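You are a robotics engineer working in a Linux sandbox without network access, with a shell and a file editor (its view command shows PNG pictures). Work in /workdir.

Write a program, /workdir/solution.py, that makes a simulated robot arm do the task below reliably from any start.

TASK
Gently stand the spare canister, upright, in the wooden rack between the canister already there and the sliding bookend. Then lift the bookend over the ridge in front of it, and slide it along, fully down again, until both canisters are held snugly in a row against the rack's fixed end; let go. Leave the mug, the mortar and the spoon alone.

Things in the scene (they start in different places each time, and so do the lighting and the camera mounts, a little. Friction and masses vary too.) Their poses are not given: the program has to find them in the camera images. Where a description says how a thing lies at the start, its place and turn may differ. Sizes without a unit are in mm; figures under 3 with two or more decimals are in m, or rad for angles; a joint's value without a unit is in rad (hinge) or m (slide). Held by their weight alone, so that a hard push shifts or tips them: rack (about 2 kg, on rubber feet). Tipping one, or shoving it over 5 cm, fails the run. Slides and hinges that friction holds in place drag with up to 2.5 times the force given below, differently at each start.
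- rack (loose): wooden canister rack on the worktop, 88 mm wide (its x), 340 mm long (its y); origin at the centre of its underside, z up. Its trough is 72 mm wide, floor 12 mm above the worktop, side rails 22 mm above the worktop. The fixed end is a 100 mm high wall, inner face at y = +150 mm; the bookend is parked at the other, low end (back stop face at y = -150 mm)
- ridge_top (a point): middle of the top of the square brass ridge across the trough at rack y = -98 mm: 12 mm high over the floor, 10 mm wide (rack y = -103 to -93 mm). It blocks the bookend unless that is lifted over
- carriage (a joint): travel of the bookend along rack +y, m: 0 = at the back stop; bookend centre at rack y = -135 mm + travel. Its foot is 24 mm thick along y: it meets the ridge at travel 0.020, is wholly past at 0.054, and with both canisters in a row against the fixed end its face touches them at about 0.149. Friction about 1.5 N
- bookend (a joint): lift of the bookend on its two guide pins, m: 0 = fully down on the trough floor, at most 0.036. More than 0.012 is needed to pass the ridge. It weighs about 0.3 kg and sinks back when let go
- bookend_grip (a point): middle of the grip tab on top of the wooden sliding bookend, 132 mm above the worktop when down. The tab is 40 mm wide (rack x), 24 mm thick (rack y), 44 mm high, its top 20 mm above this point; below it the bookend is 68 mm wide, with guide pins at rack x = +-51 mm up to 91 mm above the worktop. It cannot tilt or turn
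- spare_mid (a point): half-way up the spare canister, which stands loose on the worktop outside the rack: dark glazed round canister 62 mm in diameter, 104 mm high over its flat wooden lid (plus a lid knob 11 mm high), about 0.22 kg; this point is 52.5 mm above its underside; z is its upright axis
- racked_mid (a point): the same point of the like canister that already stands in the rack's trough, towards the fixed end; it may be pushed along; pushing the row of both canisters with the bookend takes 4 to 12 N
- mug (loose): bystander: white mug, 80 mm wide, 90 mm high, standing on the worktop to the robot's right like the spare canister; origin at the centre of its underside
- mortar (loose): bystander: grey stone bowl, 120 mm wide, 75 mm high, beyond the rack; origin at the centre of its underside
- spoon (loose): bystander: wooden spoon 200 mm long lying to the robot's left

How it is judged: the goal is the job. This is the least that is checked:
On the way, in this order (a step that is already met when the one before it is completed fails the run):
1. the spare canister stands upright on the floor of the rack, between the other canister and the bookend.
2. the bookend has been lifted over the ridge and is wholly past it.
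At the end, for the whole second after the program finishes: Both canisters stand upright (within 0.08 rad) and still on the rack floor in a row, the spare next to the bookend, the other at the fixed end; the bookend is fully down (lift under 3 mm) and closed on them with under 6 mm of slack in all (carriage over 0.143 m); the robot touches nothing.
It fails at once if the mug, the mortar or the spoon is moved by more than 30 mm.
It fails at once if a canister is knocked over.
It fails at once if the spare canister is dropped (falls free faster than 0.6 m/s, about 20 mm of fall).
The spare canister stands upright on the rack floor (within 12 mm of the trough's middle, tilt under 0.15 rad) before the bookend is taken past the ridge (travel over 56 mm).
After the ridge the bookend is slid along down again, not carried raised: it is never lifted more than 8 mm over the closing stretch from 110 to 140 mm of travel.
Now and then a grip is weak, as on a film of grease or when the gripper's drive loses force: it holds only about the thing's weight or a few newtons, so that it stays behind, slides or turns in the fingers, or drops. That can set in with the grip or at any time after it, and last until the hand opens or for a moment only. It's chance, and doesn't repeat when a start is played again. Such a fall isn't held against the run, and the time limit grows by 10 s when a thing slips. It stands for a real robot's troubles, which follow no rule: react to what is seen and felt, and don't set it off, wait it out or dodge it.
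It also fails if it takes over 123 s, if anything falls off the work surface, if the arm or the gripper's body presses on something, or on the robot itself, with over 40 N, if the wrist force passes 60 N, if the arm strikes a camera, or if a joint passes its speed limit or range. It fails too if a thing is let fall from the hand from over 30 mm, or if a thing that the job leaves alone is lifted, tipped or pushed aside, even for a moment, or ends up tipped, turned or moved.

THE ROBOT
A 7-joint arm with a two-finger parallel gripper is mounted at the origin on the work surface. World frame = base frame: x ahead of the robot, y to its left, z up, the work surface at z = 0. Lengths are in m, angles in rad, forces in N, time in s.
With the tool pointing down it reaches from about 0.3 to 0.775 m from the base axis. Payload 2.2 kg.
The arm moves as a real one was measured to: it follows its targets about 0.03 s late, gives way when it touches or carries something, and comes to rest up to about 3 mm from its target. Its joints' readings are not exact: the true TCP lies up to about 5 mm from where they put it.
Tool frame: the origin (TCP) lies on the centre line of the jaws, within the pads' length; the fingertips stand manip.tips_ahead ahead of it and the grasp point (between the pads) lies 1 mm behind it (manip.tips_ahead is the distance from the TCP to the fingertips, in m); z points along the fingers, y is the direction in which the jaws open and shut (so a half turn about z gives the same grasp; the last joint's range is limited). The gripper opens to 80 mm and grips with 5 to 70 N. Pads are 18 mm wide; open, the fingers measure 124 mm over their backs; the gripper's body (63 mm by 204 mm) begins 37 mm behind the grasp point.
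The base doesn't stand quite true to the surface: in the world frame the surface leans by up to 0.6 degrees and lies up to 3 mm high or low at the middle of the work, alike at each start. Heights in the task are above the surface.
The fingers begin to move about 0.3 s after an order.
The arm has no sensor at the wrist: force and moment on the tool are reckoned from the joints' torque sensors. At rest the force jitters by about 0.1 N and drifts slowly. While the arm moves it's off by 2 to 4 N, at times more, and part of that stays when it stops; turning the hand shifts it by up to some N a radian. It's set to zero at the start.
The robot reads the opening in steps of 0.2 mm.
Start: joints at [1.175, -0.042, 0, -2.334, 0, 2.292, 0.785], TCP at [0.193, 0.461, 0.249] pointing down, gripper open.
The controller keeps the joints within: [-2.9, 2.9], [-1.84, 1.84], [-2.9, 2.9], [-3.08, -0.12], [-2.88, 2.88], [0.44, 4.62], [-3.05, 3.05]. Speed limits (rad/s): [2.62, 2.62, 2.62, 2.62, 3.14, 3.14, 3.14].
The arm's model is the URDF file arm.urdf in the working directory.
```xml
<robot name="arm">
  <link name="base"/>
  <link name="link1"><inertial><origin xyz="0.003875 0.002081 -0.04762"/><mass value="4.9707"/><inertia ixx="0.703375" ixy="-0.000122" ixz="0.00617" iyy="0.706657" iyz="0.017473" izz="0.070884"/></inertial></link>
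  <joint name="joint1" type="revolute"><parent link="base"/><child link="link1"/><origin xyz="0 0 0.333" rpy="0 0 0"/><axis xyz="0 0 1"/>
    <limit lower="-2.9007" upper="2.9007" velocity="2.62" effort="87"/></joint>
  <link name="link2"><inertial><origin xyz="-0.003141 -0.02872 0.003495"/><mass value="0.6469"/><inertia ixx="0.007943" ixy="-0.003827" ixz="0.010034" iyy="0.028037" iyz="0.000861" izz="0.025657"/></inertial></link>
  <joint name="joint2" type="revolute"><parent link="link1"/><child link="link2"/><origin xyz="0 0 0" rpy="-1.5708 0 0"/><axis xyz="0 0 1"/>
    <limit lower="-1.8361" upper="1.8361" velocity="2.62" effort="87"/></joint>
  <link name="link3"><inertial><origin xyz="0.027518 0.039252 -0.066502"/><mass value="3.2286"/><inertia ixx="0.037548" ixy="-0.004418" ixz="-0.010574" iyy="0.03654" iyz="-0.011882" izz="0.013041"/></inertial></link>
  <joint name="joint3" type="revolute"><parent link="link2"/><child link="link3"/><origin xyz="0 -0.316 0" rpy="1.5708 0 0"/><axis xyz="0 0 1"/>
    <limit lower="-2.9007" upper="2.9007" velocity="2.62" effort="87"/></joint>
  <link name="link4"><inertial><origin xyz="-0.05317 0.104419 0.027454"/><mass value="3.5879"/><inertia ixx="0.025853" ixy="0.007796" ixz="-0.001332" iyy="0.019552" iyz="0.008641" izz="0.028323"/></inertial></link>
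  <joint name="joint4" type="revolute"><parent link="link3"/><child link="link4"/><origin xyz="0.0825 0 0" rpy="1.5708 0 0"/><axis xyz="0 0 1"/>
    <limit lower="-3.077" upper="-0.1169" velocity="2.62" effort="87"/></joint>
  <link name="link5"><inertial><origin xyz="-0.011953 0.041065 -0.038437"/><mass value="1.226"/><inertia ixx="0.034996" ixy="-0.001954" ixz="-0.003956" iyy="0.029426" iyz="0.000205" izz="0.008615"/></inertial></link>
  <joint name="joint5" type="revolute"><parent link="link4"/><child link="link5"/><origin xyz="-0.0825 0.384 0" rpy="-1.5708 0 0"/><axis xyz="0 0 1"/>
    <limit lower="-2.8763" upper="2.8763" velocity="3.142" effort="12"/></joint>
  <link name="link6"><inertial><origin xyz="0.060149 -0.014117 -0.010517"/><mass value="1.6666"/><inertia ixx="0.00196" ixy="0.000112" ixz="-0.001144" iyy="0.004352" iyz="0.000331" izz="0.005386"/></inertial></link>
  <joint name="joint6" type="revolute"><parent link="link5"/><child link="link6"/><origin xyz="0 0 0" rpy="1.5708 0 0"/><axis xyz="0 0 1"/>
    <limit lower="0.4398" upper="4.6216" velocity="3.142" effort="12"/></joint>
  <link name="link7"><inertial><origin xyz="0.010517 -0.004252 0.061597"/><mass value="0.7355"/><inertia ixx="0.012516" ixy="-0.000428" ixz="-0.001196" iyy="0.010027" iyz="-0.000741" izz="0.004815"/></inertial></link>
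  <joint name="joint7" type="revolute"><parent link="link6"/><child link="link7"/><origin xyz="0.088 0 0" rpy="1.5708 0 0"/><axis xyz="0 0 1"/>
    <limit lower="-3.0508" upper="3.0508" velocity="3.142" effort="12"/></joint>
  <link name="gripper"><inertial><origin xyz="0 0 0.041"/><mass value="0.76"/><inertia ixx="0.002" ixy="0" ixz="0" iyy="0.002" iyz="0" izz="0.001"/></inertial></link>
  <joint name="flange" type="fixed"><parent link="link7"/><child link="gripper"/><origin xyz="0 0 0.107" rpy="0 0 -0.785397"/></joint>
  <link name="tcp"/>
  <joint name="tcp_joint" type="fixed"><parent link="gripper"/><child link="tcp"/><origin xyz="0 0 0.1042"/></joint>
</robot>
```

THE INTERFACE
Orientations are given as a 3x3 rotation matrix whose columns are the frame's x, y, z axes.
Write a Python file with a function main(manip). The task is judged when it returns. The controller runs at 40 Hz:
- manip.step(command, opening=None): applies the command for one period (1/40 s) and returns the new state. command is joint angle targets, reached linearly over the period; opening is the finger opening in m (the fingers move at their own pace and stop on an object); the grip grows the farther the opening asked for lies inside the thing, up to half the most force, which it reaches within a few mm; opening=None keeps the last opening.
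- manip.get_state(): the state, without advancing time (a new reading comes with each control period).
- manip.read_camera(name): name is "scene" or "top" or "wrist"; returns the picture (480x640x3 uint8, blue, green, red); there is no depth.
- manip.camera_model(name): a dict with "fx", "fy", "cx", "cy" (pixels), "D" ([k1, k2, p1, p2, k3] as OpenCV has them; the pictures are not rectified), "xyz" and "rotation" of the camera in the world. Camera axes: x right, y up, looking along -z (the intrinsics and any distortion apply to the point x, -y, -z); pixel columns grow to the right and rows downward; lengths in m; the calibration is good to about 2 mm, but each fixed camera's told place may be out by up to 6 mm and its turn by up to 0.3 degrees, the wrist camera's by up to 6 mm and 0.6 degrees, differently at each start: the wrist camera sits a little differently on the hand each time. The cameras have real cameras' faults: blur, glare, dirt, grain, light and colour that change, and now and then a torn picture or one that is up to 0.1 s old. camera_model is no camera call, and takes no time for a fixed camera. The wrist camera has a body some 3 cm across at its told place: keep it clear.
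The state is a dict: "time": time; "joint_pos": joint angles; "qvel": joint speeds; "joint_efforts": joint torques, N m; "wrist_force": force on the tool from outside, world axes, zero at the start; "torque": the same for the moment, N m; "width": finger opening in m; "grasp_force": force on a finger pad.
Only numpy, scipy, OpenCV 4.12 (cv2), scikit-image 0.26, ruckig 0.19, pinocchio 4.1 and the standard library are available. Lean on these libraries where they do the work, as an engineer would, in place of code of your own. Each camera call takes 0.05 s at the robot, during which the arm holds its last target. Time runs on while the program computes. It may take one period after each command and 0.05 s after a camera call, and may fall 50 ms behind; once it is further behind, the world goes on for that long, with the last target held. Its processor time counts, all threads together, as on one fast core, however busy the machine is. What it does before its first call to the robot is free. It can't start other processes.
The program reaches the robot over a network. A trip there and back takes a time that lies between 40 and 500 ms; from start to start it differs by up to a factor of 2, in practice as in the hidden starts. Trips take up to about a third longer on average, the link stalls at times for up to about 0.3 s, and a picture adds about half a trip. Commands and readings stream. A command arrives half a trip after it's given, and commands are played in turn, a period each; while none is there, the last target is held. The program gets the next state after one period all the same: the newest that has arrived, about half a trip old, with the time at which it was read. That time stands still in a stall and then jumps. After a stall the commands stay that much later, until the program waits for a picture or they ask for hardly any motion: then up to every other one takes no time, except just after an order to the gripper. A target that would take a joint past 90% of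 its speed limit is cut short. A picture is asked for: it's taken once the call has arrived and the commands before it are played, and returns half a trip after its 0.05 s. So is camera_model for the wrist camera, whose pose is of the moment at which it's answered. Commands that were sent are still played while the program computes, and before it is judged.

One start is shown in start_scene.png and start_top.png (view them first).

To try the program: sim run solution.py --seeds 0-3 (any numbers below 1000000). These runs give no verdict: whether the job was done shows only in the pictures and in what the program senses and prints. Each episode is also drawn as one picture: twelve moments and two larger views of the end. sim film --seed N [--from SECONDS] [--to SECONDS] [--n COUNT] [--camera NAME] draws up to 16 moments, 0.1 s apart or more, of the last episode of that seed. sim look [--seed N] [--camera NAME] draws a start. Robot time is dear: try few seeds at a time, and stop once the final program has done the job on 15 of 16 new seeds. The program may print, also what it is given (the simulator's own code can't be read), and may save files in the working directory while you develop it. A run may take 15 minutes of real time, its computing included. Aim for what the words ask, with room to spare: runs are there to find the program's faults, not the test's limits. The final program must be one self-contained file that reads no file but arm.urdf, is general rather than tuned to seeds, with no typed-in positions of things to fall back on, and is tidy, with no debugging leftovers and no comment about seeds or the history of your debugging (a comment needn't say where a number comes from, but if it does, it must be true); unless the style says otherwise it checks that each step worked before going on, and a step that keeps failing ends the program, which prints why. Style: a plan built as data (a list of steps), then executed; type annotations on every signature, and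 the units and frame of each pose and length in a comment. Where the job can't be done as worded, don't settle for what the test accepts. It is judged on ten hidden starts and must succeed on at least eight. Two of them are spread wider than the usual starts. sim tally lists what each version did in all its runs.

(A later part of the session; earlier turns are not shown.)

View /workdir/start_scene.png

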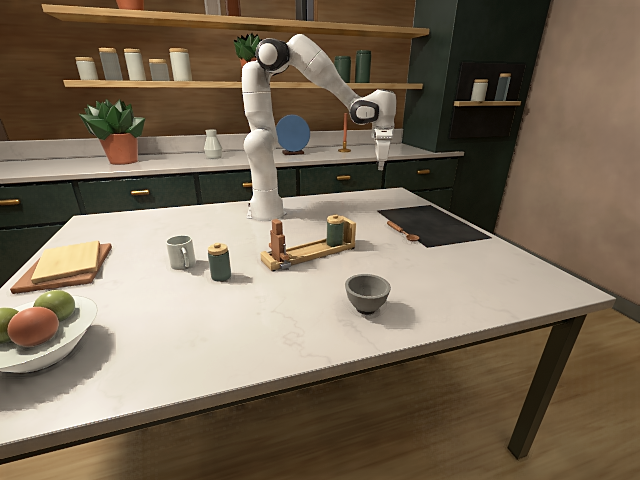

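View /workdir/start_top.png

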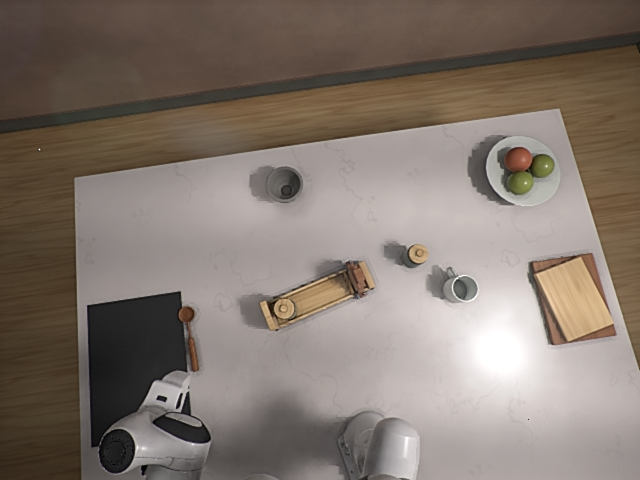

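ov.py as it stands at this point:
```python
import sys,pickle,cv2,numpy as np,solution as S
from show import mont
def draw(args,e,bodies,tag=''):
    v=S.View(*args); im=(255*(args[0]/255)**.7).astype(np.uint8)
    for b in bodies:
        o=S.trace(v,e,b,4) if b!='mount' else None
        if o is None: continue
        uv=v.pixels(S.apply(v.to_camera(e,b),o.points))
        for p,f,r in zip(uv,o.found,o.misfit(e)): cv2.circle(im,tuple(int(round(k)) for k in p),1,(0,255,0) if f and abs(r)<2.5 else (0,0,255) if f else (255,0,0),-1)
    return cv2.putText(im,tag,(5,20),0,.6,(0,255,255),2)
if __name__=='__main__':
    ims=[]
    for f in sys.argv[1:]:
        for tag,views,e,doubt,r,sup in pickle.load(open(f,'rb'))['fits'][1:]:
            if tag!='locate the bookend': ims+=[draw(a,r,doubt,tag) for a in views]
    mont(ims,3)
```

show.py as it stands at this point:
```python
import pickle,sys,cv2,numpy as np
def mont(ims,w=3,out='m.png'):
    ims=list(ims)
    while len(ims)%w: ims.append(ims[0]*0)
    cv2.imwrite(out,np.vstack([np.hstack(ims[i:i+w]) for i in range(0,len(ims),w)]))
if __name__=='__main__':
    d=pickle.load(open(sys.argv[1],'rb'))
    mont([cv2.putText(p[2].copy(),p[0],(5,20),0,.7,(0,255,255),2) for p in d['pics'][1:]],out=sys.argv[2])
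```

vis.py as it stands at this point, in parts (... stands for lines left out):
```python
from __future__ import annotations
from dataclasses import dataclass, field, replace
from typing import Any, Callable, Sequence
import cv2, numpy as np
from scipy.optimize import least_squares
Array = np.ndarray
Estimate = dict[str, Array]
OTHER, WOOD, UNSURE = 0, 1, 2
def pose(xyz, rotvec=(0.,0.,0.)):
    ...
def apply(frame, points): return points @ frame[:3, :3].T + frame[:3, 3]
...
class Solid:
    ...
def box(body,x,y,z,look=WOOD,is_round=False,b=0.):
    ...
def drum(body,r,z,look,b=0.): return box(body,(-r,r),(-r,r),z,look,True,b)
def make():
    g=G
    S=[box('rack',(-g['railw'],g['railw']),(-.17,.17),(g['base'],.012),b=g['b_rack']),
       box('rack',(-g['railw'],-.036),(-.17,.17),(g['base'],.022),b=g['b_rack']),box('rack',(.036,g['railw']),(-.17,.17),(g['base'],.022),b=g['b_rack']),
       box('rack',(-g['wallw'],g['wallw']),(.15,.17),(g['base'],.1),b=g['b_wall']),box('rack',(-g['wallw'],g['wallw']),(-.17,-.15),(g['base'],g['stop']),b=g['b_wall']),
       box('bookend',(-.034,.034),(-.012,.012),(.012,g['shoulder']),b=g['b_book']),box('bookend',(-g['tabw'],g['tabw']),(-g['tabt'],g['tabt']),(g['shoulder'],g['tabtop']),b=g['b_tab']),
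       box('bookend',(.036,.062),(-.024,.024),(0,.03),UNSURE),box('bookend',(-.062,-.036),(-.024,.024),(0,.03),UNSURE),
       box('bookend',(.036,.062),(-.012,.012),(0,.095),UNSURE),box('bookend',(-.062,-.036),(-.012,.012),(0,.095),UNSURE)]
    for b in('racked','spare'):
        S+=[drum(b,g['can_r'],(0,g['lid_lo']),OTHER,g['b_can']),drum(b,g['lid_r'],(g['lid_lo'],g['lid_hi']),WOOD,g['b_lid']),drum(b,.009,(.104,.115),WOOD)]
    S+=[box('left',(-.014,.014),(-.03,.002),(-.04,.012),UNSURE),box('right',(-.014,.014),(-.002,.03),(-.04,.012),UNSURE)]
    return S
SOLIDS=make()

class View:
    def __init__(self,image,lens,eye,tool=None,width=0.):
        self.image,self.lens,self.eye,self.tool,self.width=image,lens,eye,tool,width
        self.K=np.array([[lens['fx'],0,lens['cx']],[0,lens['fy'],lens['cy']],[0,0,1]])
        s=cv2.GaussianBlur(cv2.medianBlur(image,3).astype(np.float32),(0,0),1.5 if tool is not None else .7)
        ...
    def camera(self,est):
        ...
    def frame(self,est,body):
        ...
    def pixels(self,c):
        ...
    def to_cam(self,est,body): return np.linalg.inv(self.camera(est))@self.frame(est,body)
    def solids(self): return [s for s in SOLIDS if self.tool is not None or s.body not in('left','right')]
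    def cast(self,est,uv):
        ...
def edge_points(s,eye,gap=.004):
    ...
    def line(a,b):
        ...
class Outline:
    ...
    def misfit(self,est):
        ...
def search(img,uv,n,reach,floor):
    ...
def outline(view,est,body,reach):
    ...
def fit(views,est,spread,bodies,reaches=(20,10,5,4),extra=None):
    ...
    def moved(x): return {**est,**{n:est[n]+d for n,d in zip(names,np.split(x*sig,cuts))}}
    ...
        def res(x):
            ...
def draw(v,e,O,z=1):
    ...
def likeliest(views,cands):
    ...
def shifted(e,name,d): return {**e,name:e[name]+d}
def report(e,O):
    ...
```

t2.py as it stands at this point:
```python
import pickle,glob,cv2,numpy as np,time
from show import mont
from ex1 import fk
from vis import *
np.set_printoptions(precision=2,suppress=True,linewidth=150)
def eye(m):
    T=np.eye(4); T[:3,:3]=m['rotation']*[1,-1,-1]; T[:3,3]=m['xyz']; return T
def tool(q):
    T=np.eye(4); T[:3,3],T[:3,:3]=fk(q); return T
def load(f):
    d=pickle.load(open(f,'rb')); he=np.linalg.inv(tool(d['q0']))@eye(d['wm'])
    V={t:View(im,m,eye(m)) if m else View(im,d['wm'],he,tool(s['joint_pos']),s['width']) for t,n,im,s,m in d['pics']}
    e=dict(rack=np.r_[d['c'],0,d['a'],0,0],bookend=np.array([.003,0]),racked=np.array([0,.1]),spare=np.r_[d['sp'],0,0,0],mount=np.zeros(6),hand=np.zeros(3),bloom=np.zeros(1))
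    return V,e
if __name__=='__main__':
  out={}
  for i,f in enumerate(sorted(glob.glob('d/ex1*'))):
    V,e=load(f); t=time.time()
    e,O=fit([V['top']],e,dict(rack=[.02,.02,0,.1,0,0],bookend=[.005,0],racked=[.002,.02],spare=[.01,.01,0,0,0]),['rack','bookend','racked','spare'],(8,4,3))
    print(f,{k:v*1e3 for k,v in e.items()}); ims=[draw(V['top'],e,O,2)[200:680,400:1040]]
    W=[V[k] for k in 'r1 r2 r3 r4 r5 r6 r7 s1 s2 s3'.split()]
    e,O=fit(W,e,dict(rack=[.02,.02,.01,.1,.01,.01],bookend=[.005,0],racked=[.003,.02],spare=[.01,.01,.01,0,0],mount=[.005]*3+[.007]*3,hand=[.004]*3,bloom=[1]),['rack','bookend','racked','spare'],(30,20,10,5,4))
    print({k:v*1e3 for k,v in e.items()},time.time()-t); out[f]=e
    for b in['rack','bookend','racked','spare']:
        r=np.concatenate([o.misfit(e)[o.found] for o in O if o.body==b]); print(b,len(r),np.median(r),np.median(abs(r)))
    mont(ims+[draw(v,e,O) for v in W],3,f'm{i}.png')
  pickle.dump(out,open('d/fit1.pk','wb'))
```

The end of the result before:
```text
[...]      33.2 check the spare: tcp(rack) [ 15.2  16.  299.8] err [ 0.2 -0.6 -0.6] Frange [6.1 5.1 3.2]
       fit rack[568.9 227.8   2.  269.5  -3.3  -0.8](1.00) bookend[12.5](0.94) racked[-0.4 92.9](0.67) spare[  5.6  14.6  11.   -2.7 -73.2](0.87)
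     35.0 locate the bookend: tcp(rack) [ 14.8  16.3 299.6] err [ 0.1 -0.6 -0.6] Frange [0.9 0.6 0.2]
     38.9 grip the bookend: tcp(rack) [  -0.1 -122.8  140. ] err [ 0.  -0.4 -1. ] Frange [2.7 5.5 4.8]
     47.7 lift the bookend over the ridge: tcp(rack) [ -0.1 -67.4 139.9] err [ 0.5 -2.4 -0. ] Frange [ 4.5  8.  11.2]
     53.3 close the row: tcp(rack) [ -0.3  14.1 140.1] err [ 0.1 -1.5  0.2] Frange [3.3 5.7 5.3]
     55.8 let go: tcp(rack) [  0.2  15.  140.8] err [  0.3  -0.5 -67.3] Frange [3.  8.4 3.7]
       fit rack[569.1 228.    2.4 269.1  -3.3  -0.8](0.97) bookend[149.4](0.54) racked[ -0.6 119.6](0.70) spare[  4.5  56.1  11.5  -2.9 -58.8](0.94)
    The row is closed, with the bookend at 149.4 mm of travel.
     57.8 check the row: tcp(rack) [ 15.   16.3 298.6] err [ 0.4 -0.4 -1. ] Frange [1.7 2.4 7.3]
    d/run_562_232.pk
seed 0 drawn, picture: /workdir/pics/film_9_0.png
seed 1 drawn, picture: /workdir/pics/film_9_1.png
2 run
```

```bash
cd /workdir; python3 ov.py d/run_554_29.pk d/run_562_232.pk
```

View /workdir/m.png

View /workdir/pics/film_9_1.png

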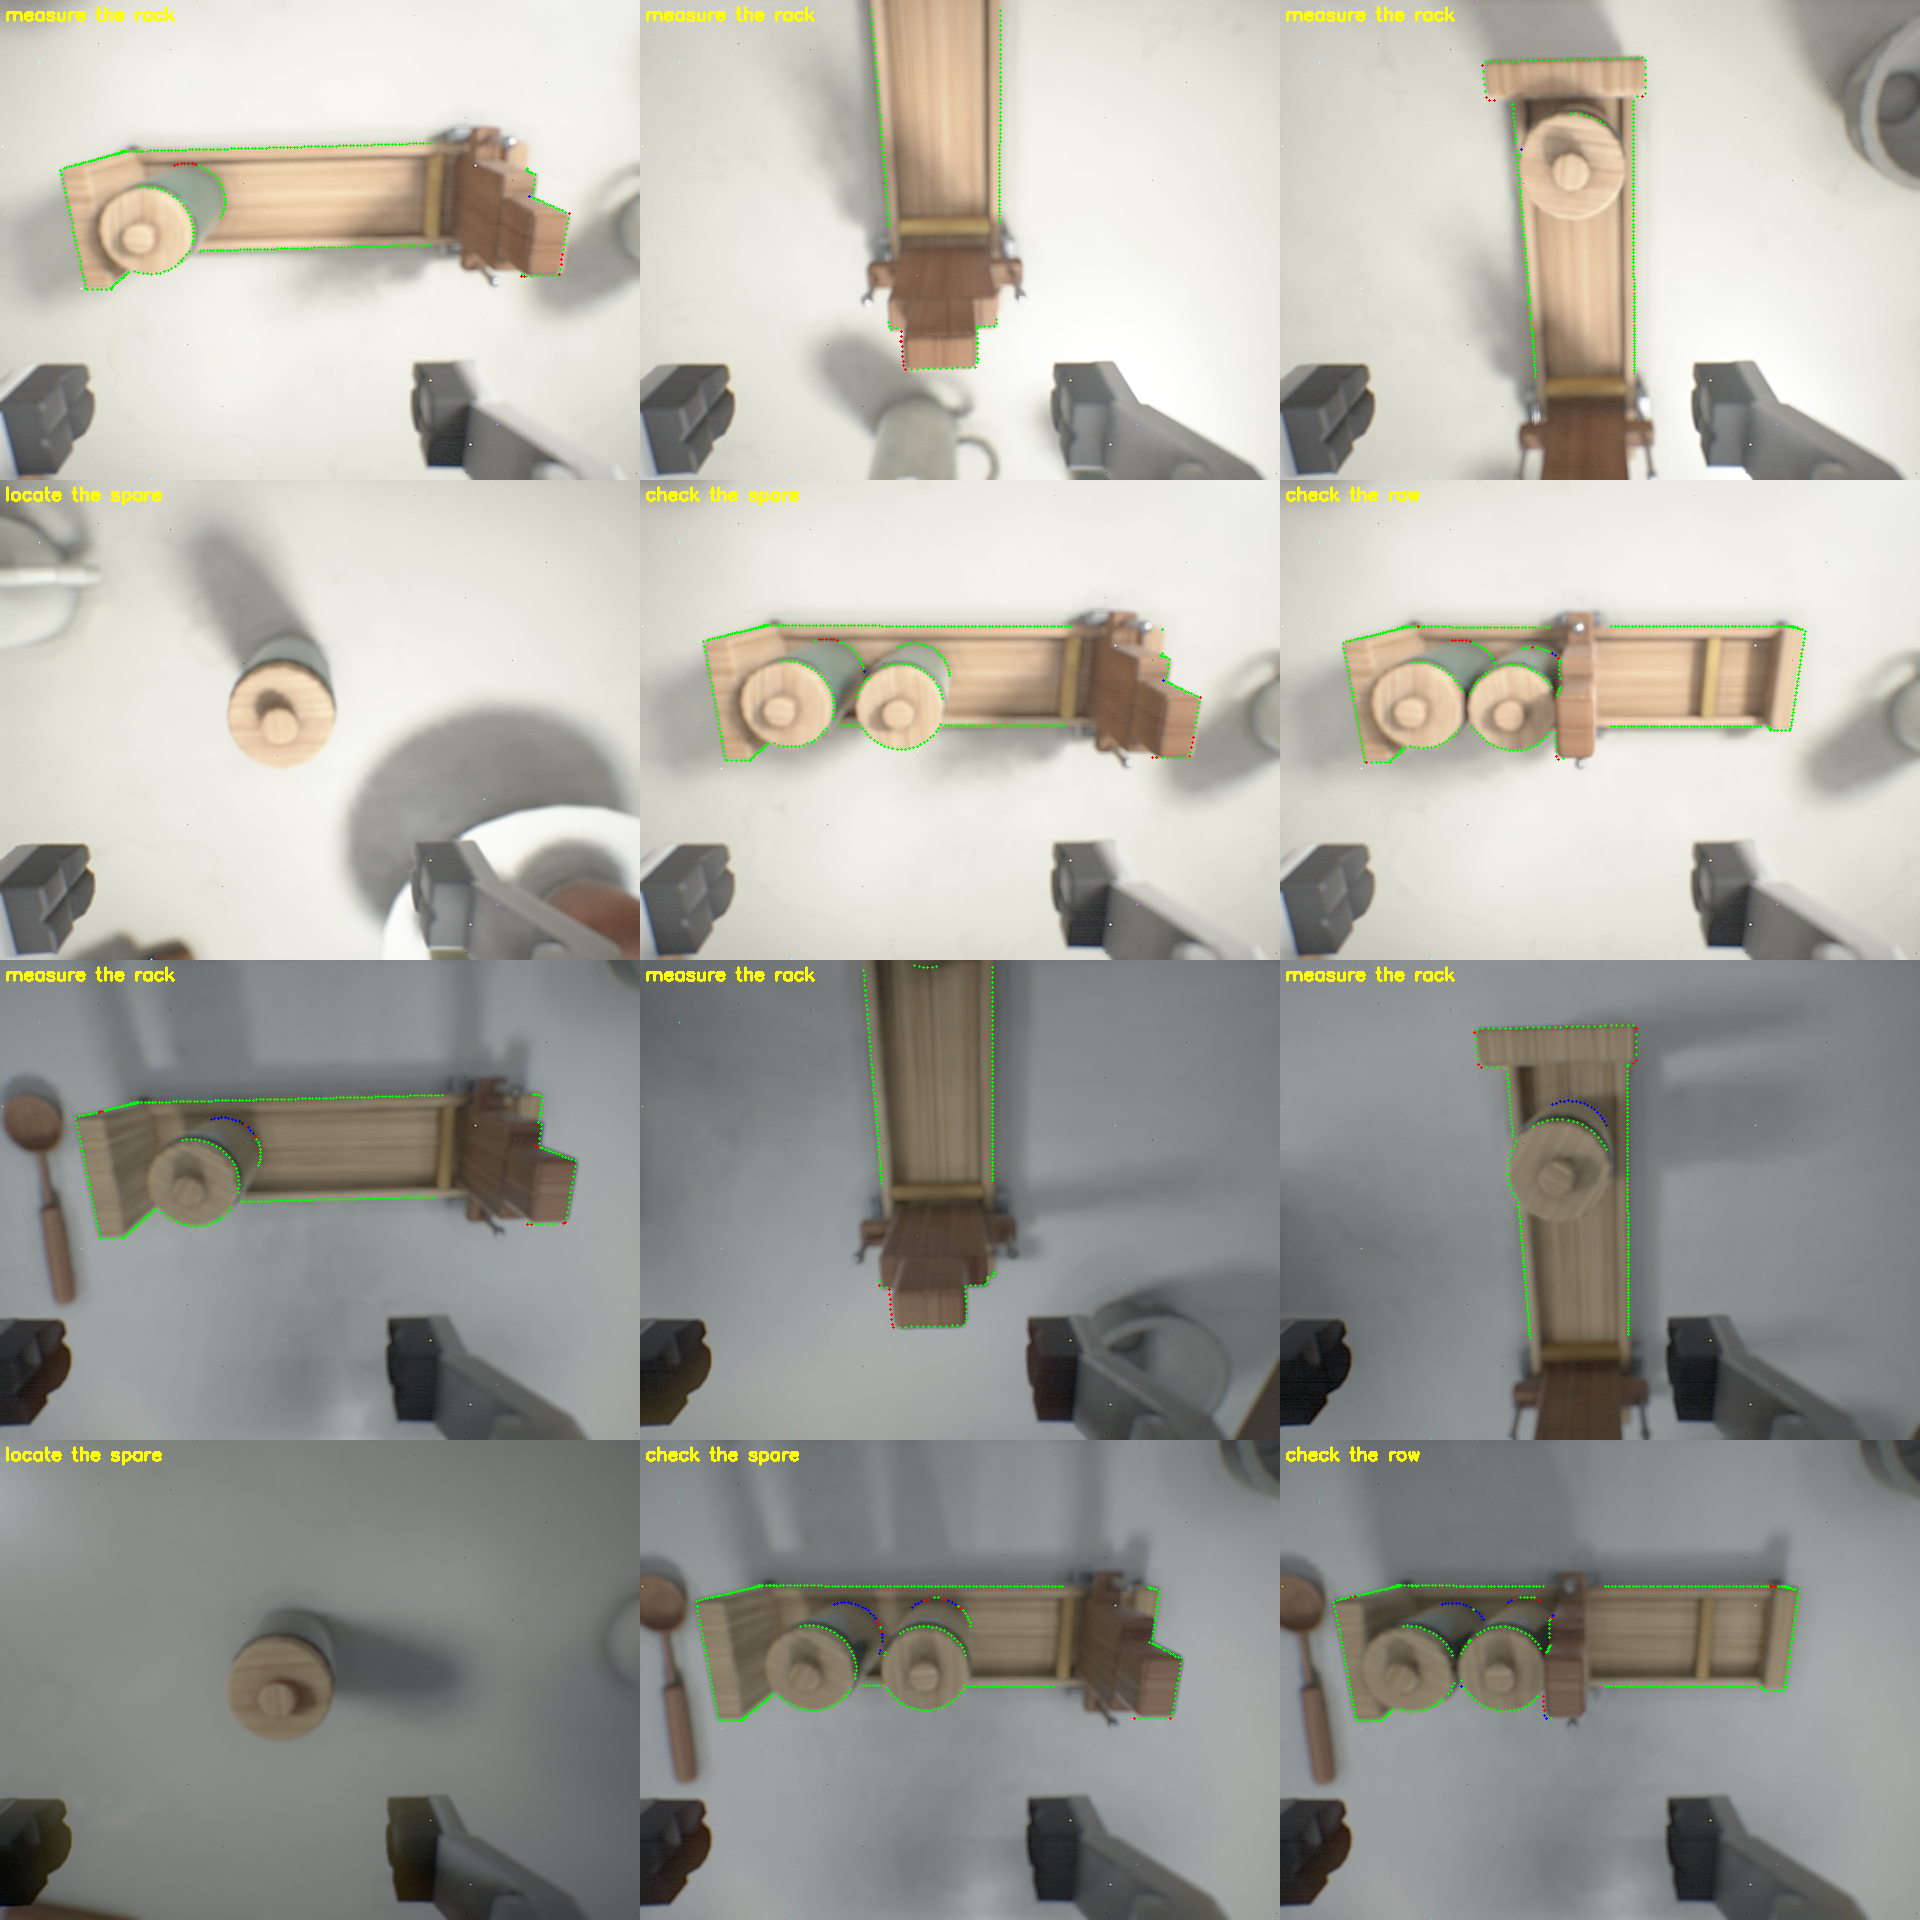

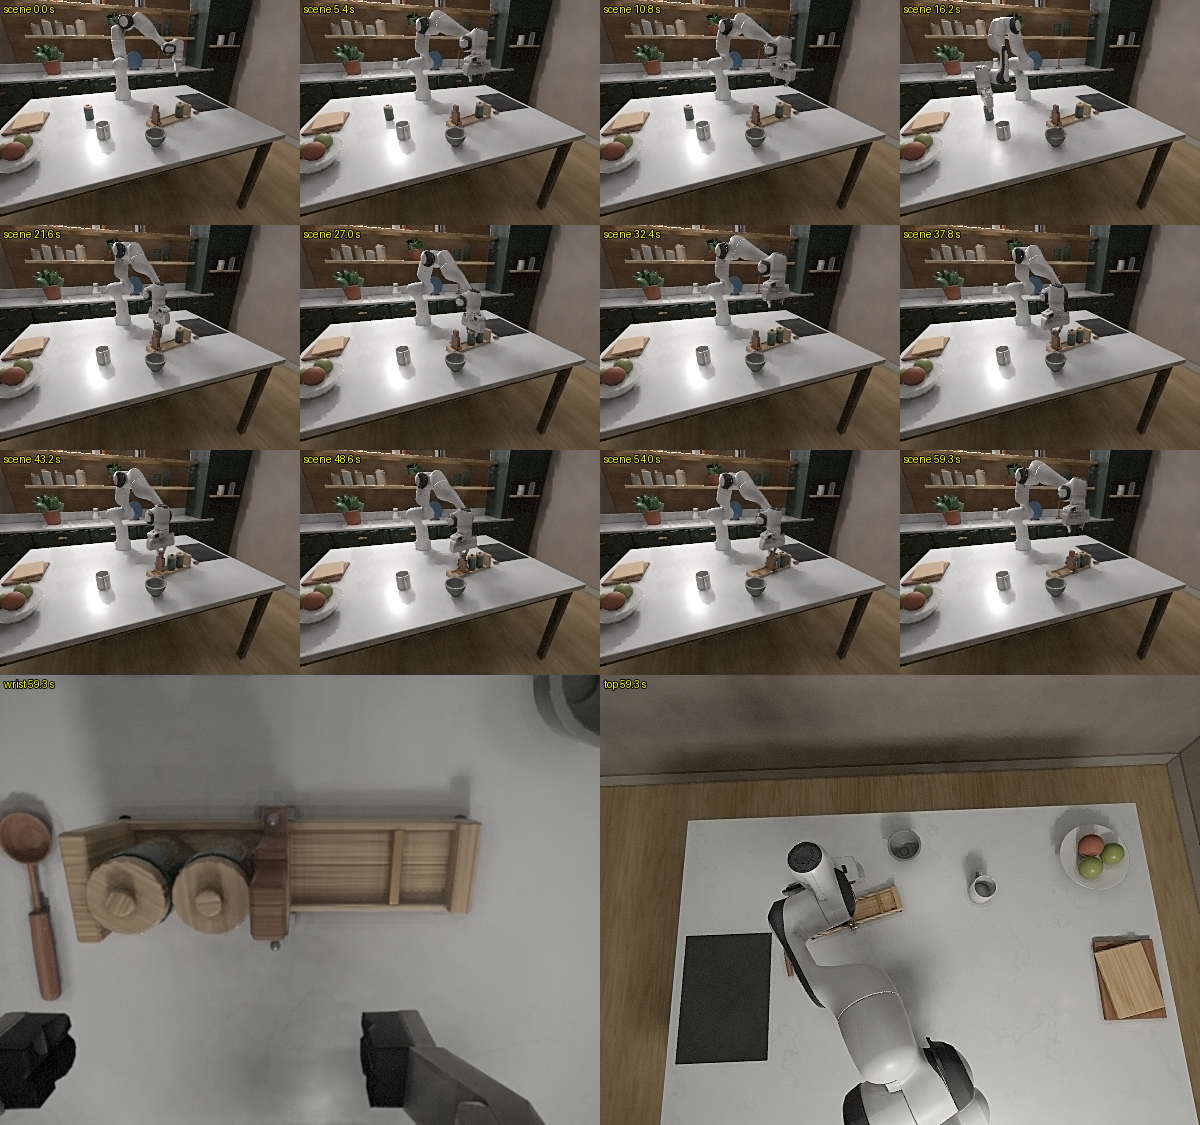

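```bash
cd /workdir; cat > lg.py <<'E'
import pickle,sys,numpy as np,solution as S
from t2 import tool
np.set_printoptions(precision=1,suppress=True,linewidth=150)
d=pickle.load(open(sys.argv[1],'rb')); e=d['fits'][1][4]; R=S.body_pose(e,'rack')[:3,:3]
for l in [l for l in d['log'] if l[0].startswith(tuple(sys.argv[3:]))][::int(sys.argv[2])]:
    s=l[3]; print(l[0][:9],round(s['time'],2),S.to_rack(e,l[1])*1e3,S.to_rack(e,tool(s['joint_pos'])[:3,3])*1e3,s['wrist_force']@R,round(s['width']*1e3,1),round(s['grasp_force'],1))
E
python3 lg.py d/run_554_29.pk 10 stand lift close
python3 - <<'E'
import pickle,cv2,numpy as np
from show import mont
d=pickle.load(open('/workdir/d/ex2_5480.pk','rb')); P={p[0]:p[2] for p in d['pics']}
mont([(255*(P[k]/255)**.7).astype(np.uint8) for k in('r2','over','b2','b4','b6','end')],3)
E
```

View /workdir/m.png

```text
stand the 23.77 [  1.   38.9 135.5] [ -1.   36.7 133.7] [-1.   0.4 -3.8] 61.3 35.0
stand the 24.02 [  1.   38.9 134.4] [ -0.8  36.8 133.8] [-0.9  0.3 -4.3] 61.3 35.0
stand the 24.31 [  1.   38.9 131.5] [  0.2  37.7 133.7] [-0.5 -0.5 -3.6] 61.3 35.0
stand the 24.5 [  1.   38.9 128.5] [  0.2  37.7 133.6] [-0.6 -0.7 -3.3] 61.3 35.0
stand the 24.75 [  1.   38.9 125.5] [ -0.1  37.6 132.7] [-2.3 -0.2 -3. ] 61.3 35.0
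stand the 25.06 [  1.   38.9 122.5] [ -0.1  37.6 128.8] [-1.2 -0.5 -2.5] 61.3 35.0
stand the 25.3 [  1.   38.9 119.5] [ -0.   37.6 126. ] [-1.9  0.2 -2.3] 61.3 35.0
stand the 25.53 [  1.   38.9 116.5] [  0.   37.7 123.2] [-1.6 -0.3 -1.1] 61.3 35.0
stand the 25.72 [  1.   38.9 113.5] [  0.1  37.7 121. ] [-1.6 -0.  -0.6] 61.3 35.0
stand the 26.06 [  1.   38.9 110.5] [  0.1  37.7 116.9] [-1.1  0.2 -0.6] 61.3 35.0
stand the 26.2 [  1.   38.9 107.5] [  0.1  37.7 115.2] [-1.2 -0.8 -2. ] 61.3 35.0
stand the 26.54 [  1.   38.9 104.5] [  0.1  37.7 111.1] [-1.6 -0.4 -2. ] 61.3 35.0
stand the 26.75 [  1.   38.9 101.5] [  0.   37.7 108.6] [-0.7 -0.8 -2.5] 61.3 35.0
stand the 26.92 [ 1.  38.9 98.5] [  0.   37.7 106.6] [-1.2 -0.8 -2.4] 61.3 35.0
stand the 27.27 [ 1.1 38.9 95.9] [ -0.1  37.6 102.4] [-0.5  0.6 -2.5] 61.3 35.0
stand the 27.54 [ 1.1 38.9 95.5] [-0.1 37.6 99.1] [-1.2  0.6 -1.3] 61.3 35.0
stand the 27.76 [ 1.1 38.9 95.5] [-0.1 37.6 96.5] [-1.5 -0.4 -2.5] 61.3 35.0
stand the 28.42 [ 1.1 38.9 94.7] [ 0.  37.7 94.5] [-2.5 -0.4 -0.7] 61.3 35.0
stand the 28.7 [ 1.1 38.9 93.1] [ 0.  37.7 94.5] [-2.3 -0.4 -0.8] 61.3 35.0
stand the 29.01 [ 1.1 38.9 93. ] [ 0.  37.7 94.5] [-2.4 -0.4 -0.3] 61.3 35.0
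stand the 29.75 [ 1.1 38.9 93. ] [ 0.1 37.7 94.3] [-3.4 -1.1  3.8] 61.3 35.0
stand the 29.98 [ 1.1 38.9 94.1] [ 0.1 37.8 94.3] [-3.5 -1.1  3.9] 61.3 35.0
stand the 30.15 [ 1.1 38.9 94.3] [ 0.1 37.7 94.3] [-3.4 -1.2  3.8] 61.3 35.0
stand the 31.06 [ 1.1 38.9 94.3] [ 0.2 37.8 94.4] [-2.7 -0.7  1.8] 61.3 35.0
stand the 31.25 [ 1.1 38.9 94.3] [ 0.2 37.8 94.4] [-2.6 -0.7  1.7] 61.3 35.0
stand the 31.56 [ 1.1 38.9 94.3] [ 0.2 37.8 94.4] [-2.7 -0.7  1.8] 61.3 35.0
stand the 31.81 [ 1.1 38.9 94.3] [ 0.2 37.8 94.4] [-2.  -0.3  0.8] 62.2 0.0
stand the 31.91 [ 1.1 38.9 94.3] [ 0.5 37.9 94.4] [-1.  -0.2  0.7] 70.0 0.0
stand the 32.26 [ 1.  38.9 98.5] [ 0.5 37.9 94.3] [-1.1 -0.   0.8] 79.3 0.0
stand the 32.53 [  1.   38.9 146.4] [ 0.5 37.9 94.3] [-1.1 -0.   0.7] 79.3 0.0
stand the 32.8 [  1.   38.8 198.1] [ 0.8 38.  94.5] [-1.7 -0.2  1. ] 79.3 0.0
lift the  41.34 [   0.1 -126.9  140.9] [   0.1 -127.1  139.7] [ 5.9 -3.3  0.2] 23.9 35.0
lift the  41.48 [   0.1 -126.9  148.9] [   0.1 -127.1  139.7] [ 5.8 -3.2  0.2] 23.9 35.0
lift the  41.84 [   0.1 -126.9  161.7] [   0.1 -127.1  139.7] [ 5.6 -3.2  0.1] 23.9 35.0
lift the  42.09 [   0.1 -126.9  163.7] [   0.1 -127.1  143.8] [ 7.1 -3.7 -6.1] 23.9 35.0
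lift the  42.33 [   0.1 -126.9  163.7] [  -0.  -127.   159.7] [ 6.5 -4.4 -4. ] 23.9 35.0
lift the  43.06 [   0.1 -123.4  163.7] [   0.  -127.   161.2] [ 7.  -3.4 -4.5] 23.9 35.0
lift the  43.32 [   0.1 -111.5  163.7] [  -0.  -127.   161.2] [ 7.  -3.3 -4.5] 23.9 35.0
lift the  43.57 [   0.1 -103.   163.7] [  -0.1 -126.2  161.2] [ 7.3 -8.3 -4.7] 23.9 35.0
lift the  43.77 [   0.1 -102.5  163.7] [  -0.2 -116.1  162. ] [ 7.9 -8.6 -3.9] 23.9 35.0
lift the  44.58 [   0.1 -102.4  163.7] [  -0.1 -103.9  162. ] [ 7.3 -7.1 -3.7] 23.9 35.0
lift the  44.84 [  0.1 -95.8 163.7] [  -0.1 -103.9  162. ] [ 7.2 -7.2 -3.7] 23.9 35.0
lift the  45.08 [  0.1 -83.4 163.7] [  -0.1 -103.9  162. ] [ 7.3 -7.2 -3.7] 23.9 35.0
lift the  45.32 [  0.1 -70.9 163.7] [  -0.1 -103.8  162. ] [ 7.1 -8.4 -3.5] 23.9 35.0
lift the  45.56 [  0.1 -64.6 163.7] [ -0.1 -94.7 161.9] [ 7.4 -9.3 -2.4] 23.9 35.0
lift the  45.8 [  0.1 -64.5 163.7] [ -0.1 -82.5 161.9] [ 8.  -9.6 -3.3] 23.9 35.0
lift the  46.58 [  0.1 -64.5 163.6] [ -0.1 -66.6 161.8] [ 7.5 -8.7 -3.4] 23.9 35.0
lift the  46.91 [  0.1 -64.5 161.5] [ -0.1 -66.6 161.8] [ 7.5 -8.7 -3.4] 23.9 35.0
lift the  47.11 [  0.1 -64.5 158.5] [ -0.1 -66.6 161.8] [ 7.5 -8.8 -3.3] 23.9 35.0
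lift the  47.41 [  0.1 -64.5 155.5] [ -0.1 -66.6 160.5] [ 7.9 -8.  -2.4] 23.9 35.0
lift the  47.67 [  0.1 -64.5 152.5] [ -0.  -66.6 157.6] [ 7.5 -7.9 -1.3] 23.9 35.0
lift the  47.9 [  0.1 -64.5 149.5] [  0.1 -66.6 154.9] [ 7.8 -6.9 -1.2] 23.9 35.0
lift the  48.14 [  0.1 -64.5 146.5] [  0.1 -66.6 152. ] [ 6.5 -7.9 -1.7] 23.9 35.0
lift the  48.41 [  0.1 -64.5 143.5] [  0.1 -66.6 148.9] [ 7.5 -6.7 -1.8] 23.9 35.0
lift the  48.67 [  0.1 -64.5 140.5] [  0.1 -66.6 145.7] [ 7.2 -6.4 -1.7] 23.9 35.0
lift the  48.91 [  0.1 -64.5 138. ] [  0.1 -66.6 143. ] [ 7.1 -6.5 -1.5] 23.9 35.0
lift the  49.1 [  0.1 -64.5 137.7] [  0.1 -66.6 140.6] [ 7.  -7.6 -0.7] 23.9 35.0
lift the  49.89 [  0.1 -64.5 137.7] [  0.1 -66.6 139.3] [ 4.9 -6.8  4.7] 23.9 35.0
lift the  50.26 [  0.1 -64.5 138.8] [  0.1 -66.6 139.3] [ 4.9 -6.8  4.7] 23.9 35.0
close the 50.44 [  0.1 -64.5 139.3] [  0.1 -66.6 139.3] [ 5.  -6.8  4.7] 23.9 35.0
close the 50.73 [  0.1 -60.6 139.3] [  0.1 -66.6 139.3] [ 4.9 -6.8  4.7] 23.9 35.0
close the 50.98 [  0.1 -52.  139.3] [  0.2 -66.5 139.4] [ 4.9 -6.9  4.3] 23.9 35.0
close the 51.2 [  0.1 -43.2 139.3] [  0.1 -66.4 139.4] [ 5.2 -7.   3.8] 23.9 35.0
close the 51.48 [  0.1 -34.5 139.3] [ -0.  -58.8 139.4] [ 6.9 -7.7  0.7] 23.9 35.0
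close the 51.76 [  0.1 -25.7 139.3] [ -0.  -48.9 139.4] [ 7.5 -9.1  0.8] 23.9 35.0
close the 51.96 [  0.1 -17.  139.3] [  0.  -41.8 139.3] [ 6.  -9.1 -0.3] 23.9 35.0
close the 52.22 [  0.1  -8.2 139.3] [  0.  -32.8 139.3] [ 7.7 -8.7 -0.6] 23.9 35.0
close the 52.42 [  0.1   0.5 139.3] [  0.  -25.8 139.3] [ 5.7 -9.4  0.1] 23.9 35.0
close the 52.77 [  0.1   9.2 139.3] [  0.  -13.6 139.2] [ 7.1 -8.3  0. ] 23.9 35.0
close the 53.01 [  0.1  14.3 139.3] [  0.   -5.1 139.2] [ 6.6 -8.1  0.2] 23.9 35.0
close the 53.25 [  0.1  14.5 139.3] [  0.1   2.5 139.2] [ 8.1 -9.4  0.7] 23.9 35.0
close the 54.07 [  0.1  14.5 139.3] [  0.1  11.1 139.2] [  6.5 -10.3   0.4] 23.9 35.0
close the 54.3 [  0.1  16.8 139.3] [  0.1  11.1 139.2] [  6.5 -10.2   0.4] 23.9 35.0
close the 54.55 [  0.1  20.2 139.3] [  0.1  11.1 139.2] [  6.5 -10.2   0.5] 23.9 35.0
close the 54.83 [  0.1  20.8 139.3] [  0.1  13.2 139.2] [  6.1 -10.4   0.5] 23.9 35.0
close the 54.92 [  0.1  20.8 139.3] [  0.1  14.8 139.2] [ 5.4 -9.6  0.4] 23.9 35.0
close the 55.76 [  0.1  19.3 139.3] [  0.2  15.1 139.2] [  5.1 -12.8   0.3] 23.9 35.0
close the 56.03 [  0.1  16.7 139.3] [  0.2  15.1 139.2] [  5.  -12.8   0.3] 23.9 35.0
```

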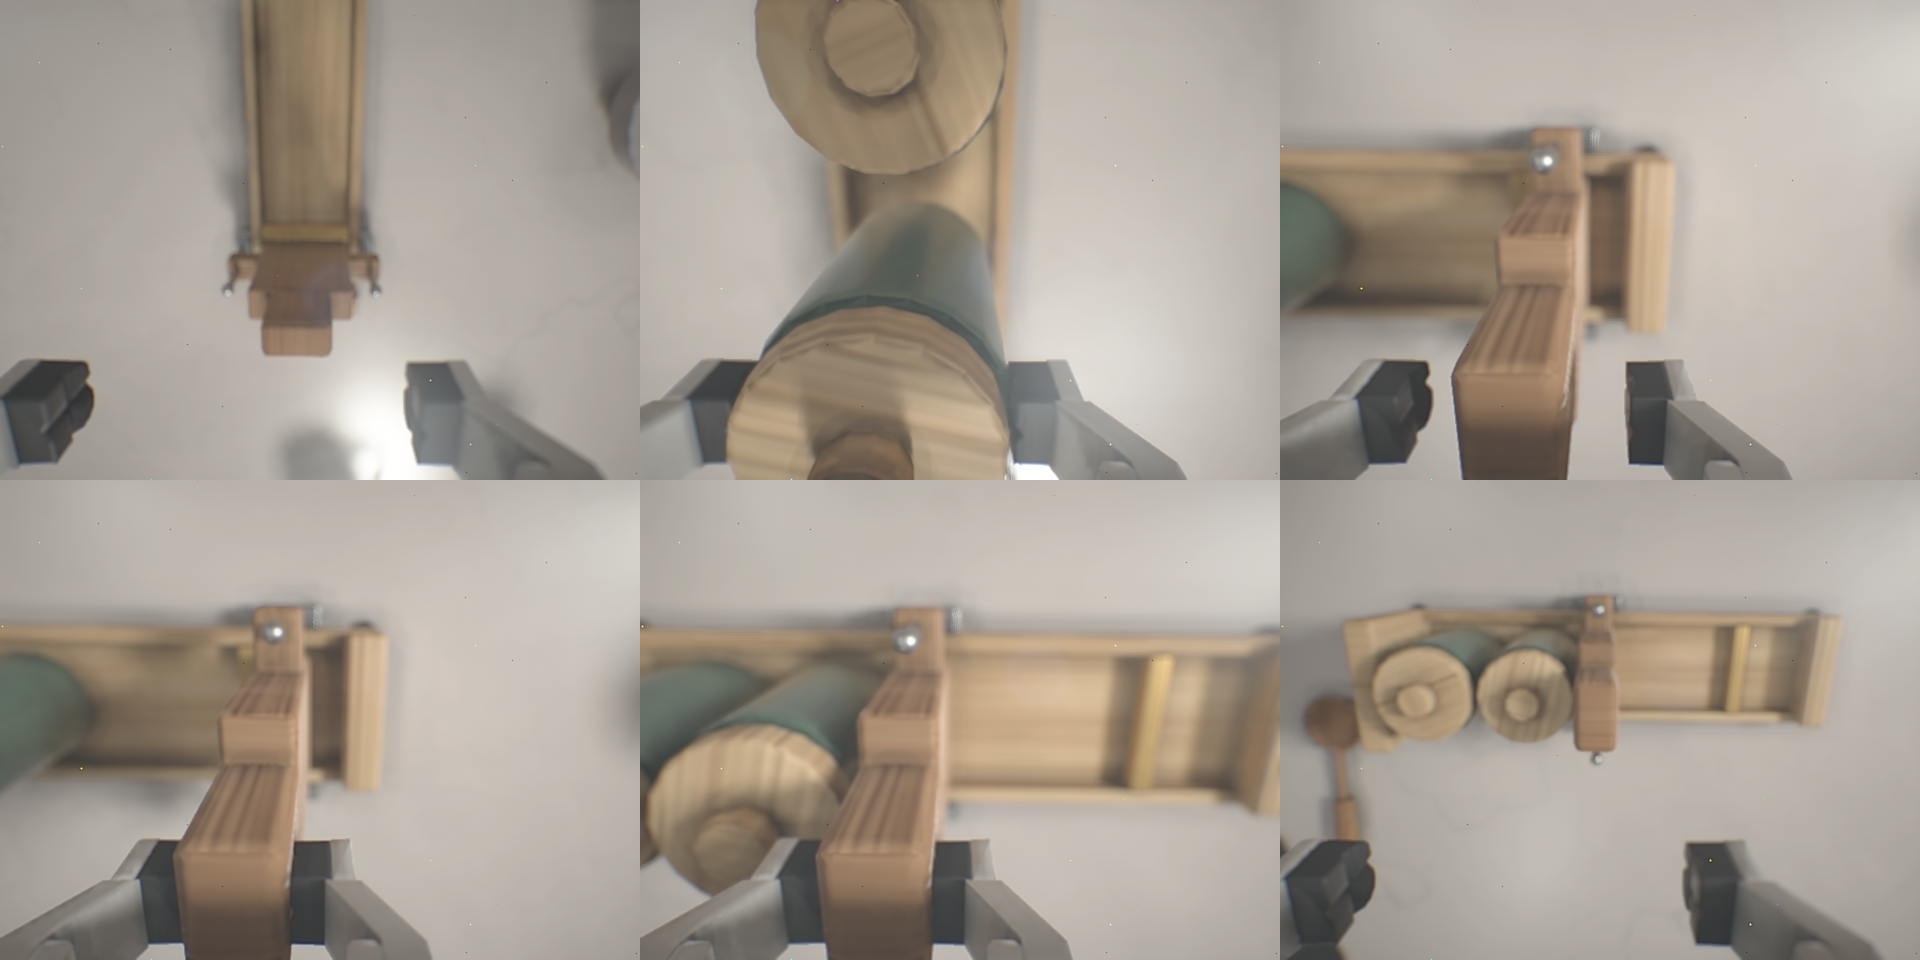

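```bash
cd /workdir; cat > t5.py <<'E'
from t2 import *
import vis
G.update(wallz=.1,bookw=.034,bookt=.012,len=.17)
src=open('vis.py').read(); src=src[src.index('def make'):src.index('SOLIDS=make')].replace("(g['base'],.1)","(g['base'],g['wallz'])").replace("(-.034,.034),(-.012,.012)","(-g['bookw'],g['bookw']),(-g['bookt'],g['bookt'])").replace("-.17","-g['len']").replace(".17)","g['len'])")
exec(src,vis.__dict__); make=vis.make
D=[]; B=['rack','bookend','racked','spare']
sp=dict(rack=[.02,.02,.01,.1,.01,.01],bookend=[.005,0],racked=[.003,.02],spare=[.01,.01,.01,0,0],mount=[.005,.005,0]+[.007]*3)
init=[([558.2,26.7,5.4,-287.9],8,114,[596.6,-385.8],[3.2,-1.4]),([544.8,161.3,2.6,-240],17,106,[638.7,-268],[4.4,0]),([569.1,227.4,2.6,269.6],13,93,[356.7,-308.3],[2.7,4.9])]
for i,f in enumerate(sorted(glob.glob('d/ex1*'))):
    V,e=load(f); a=init[i]; e['rack'][:4]=np.array(a[0])/1e3; e['bookend'][0]=a[1]/1e3; e['racked'][1]=a[2]/1e3; e['spare'][:2]=np.array(a[3])/1e3; e['mount'][:2]=np.array(a[4])/1e3
    W=[V[k] for k in 'r1 r2 r3 r4 r5 r6 r7 s1 s2 s3'.split()]
    e,O=fit(W,e,sp,B,(20,10,5,4)); D.append([W,e,O])
keys='b_rack b_wall b_book b_tab b_lid lid_r lid_lo lid_hi stop base shoulder railw wallw wallz tabw tabt tabtop bookw bookt len'.split()
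names=list(sp); sig=np.concatenate([sp[n] for n in names]); cuts=np.cumsum([len(sp[n]) for n in names])[:-1]
G.update(b_tab=.004,b_wall=.004,b_book=.003,b_rack=.002); g0=np.array([G[k] for k in keys]); xg=np.zeros(len(keys))
for it in range(3):
    def un(x):
        G.update(zip(keys,g0+x[:len(keys)]*.001)); vis.SOLIDS[:]=make()
        return [{**d[1],**{n:d[1][n]+dd for n,dd in zip(names,np.split(xx*sig,cuts))}} for d,xx in zip(D,x[len(keys):].reshape(3,-1))]
    def res(x):
        E=un(x); C=np.array([s.centre for s in SOLIDS]);H=np.array([s.half for s in SOLIDS]);Bv=np.array([s.bevel for s in SOLIDS]); R=[]
        for e,d in zip(E,D):
            for o in d[2]:
                o.points=C[o.I]+H[o.I]*o.U+Bv[o.I,None]*o.N; R.append(o.misfit(e)[o.found])
        r=np.concatenate(R); return np.r_[np.sign(r)*np.sqrt(np.log1p(r*r))/2,x]
    x=least_squares(res,np.r_[xg,np.zeros(3*len(sig))],max_nfev=10).x; xg=x[:len(keys)]
    for d,e in zip(D,un(x)): d[1],d[2]=fit(d[0],e,sp,B,(4,))
    print({k:round(float(G[k])*1e3,1) for k in keys})
for i,(W,e,O) in enumerate(D): report(e,O)
E
python3 t5.py
```

```text
{'b_rack': 3.7, 'b_wall': 4.6, 'b_book': 3.2, 'b_tab': 4.9, 'b_lid': 2.7, 'lid_r': 28.7, 'lid_lo': 89.1, 'lid_hi': 103.1, 'stop': 33.9, 'base': 4.6, 'shoulder': 107.8, 'railw': 44.1, 'wallw': 43.5, 'wallz': 99.2, 'tabw': 19.1, 'tabt': 11.3, 'tabtop': 150.9, 'bookw': 33.7, 'bookt': 11.9, 'len': 170.5}
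{'b_rack': 3.8, 'b_wall': 4.4, 'b_book': 3.2, 'b_tab': 5.0, 'b_lid': 2.6, 'lid_r': 28.7, 'lid_lo': 89.0, 'lid_hi': 103.1, 'stop': 34.1, 'base': 4.9, 'shoulder': 107.7, 'railw': 44.1, 'wallw': 43.4, 'wallz': 99.3, 'tabw': 19.1, 'tabt': 11.1, 'tabtop': 150.9, 'bookw': 33.7, 'bookt': 11.6, 'len': 170.4}
{'b_rack': 3.7, 'b_wall': 4.4, 'b_book': 3.2, 'b_tab': 5.0, 'b_lid': 2.6, 'lid_r': 28.6, 'lid_lo': 89.0, 'lid_hi': 103.1, 'stop': 34.1, 'base': 4.9, 'shoulder': 107.7, 'railw': 44.1, 'wallw': 43.4, 'wallz': 99.3, 'tabw': 19.1, 'tabt': 11.0, 'tabtop': 150.9, 'bookw': 33.8, 'bookt': 11.6, 'len': 170.4}
   rack 997 0.94 [ 558.2   27.     6.4 -287.8    2.     2.8];   bookend 43 0.86 [7.2 0. ];   racked 246 0.91 [  2.2 113.9];   spare 200 0.82 [ 598.2 -384.5    7.8    0.     0. ]; mount [ 3.4 -1.9  0.   2.5  7.9  0.7]
   rack 1184 0.99 [ 544.5  161.3    2.5 -238.6   -3.4    1.4];   bookend 57 0.98 [16.4  0. ];   racked 298 0.96 [  0.9 106. ];   spare 202 1.0 [ 638.3 -268.5    4.6    0.     0. ]; mount [  5.   -0.4   0.    2.2   1.6 -13. ]
   rack 1061 0.97 [568.7 227.7   3.3 270.6  -5.6  -0. ];   bookend 61 0.87 [12.  0.];   racked 304 0.76 [-0.5 92.8];   spare 196 0.89 [ 356.7 -307.9    5.4    0.     0. ]; mount [ 3.3  3.9  0.   2.6  6.  -0.2]
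```

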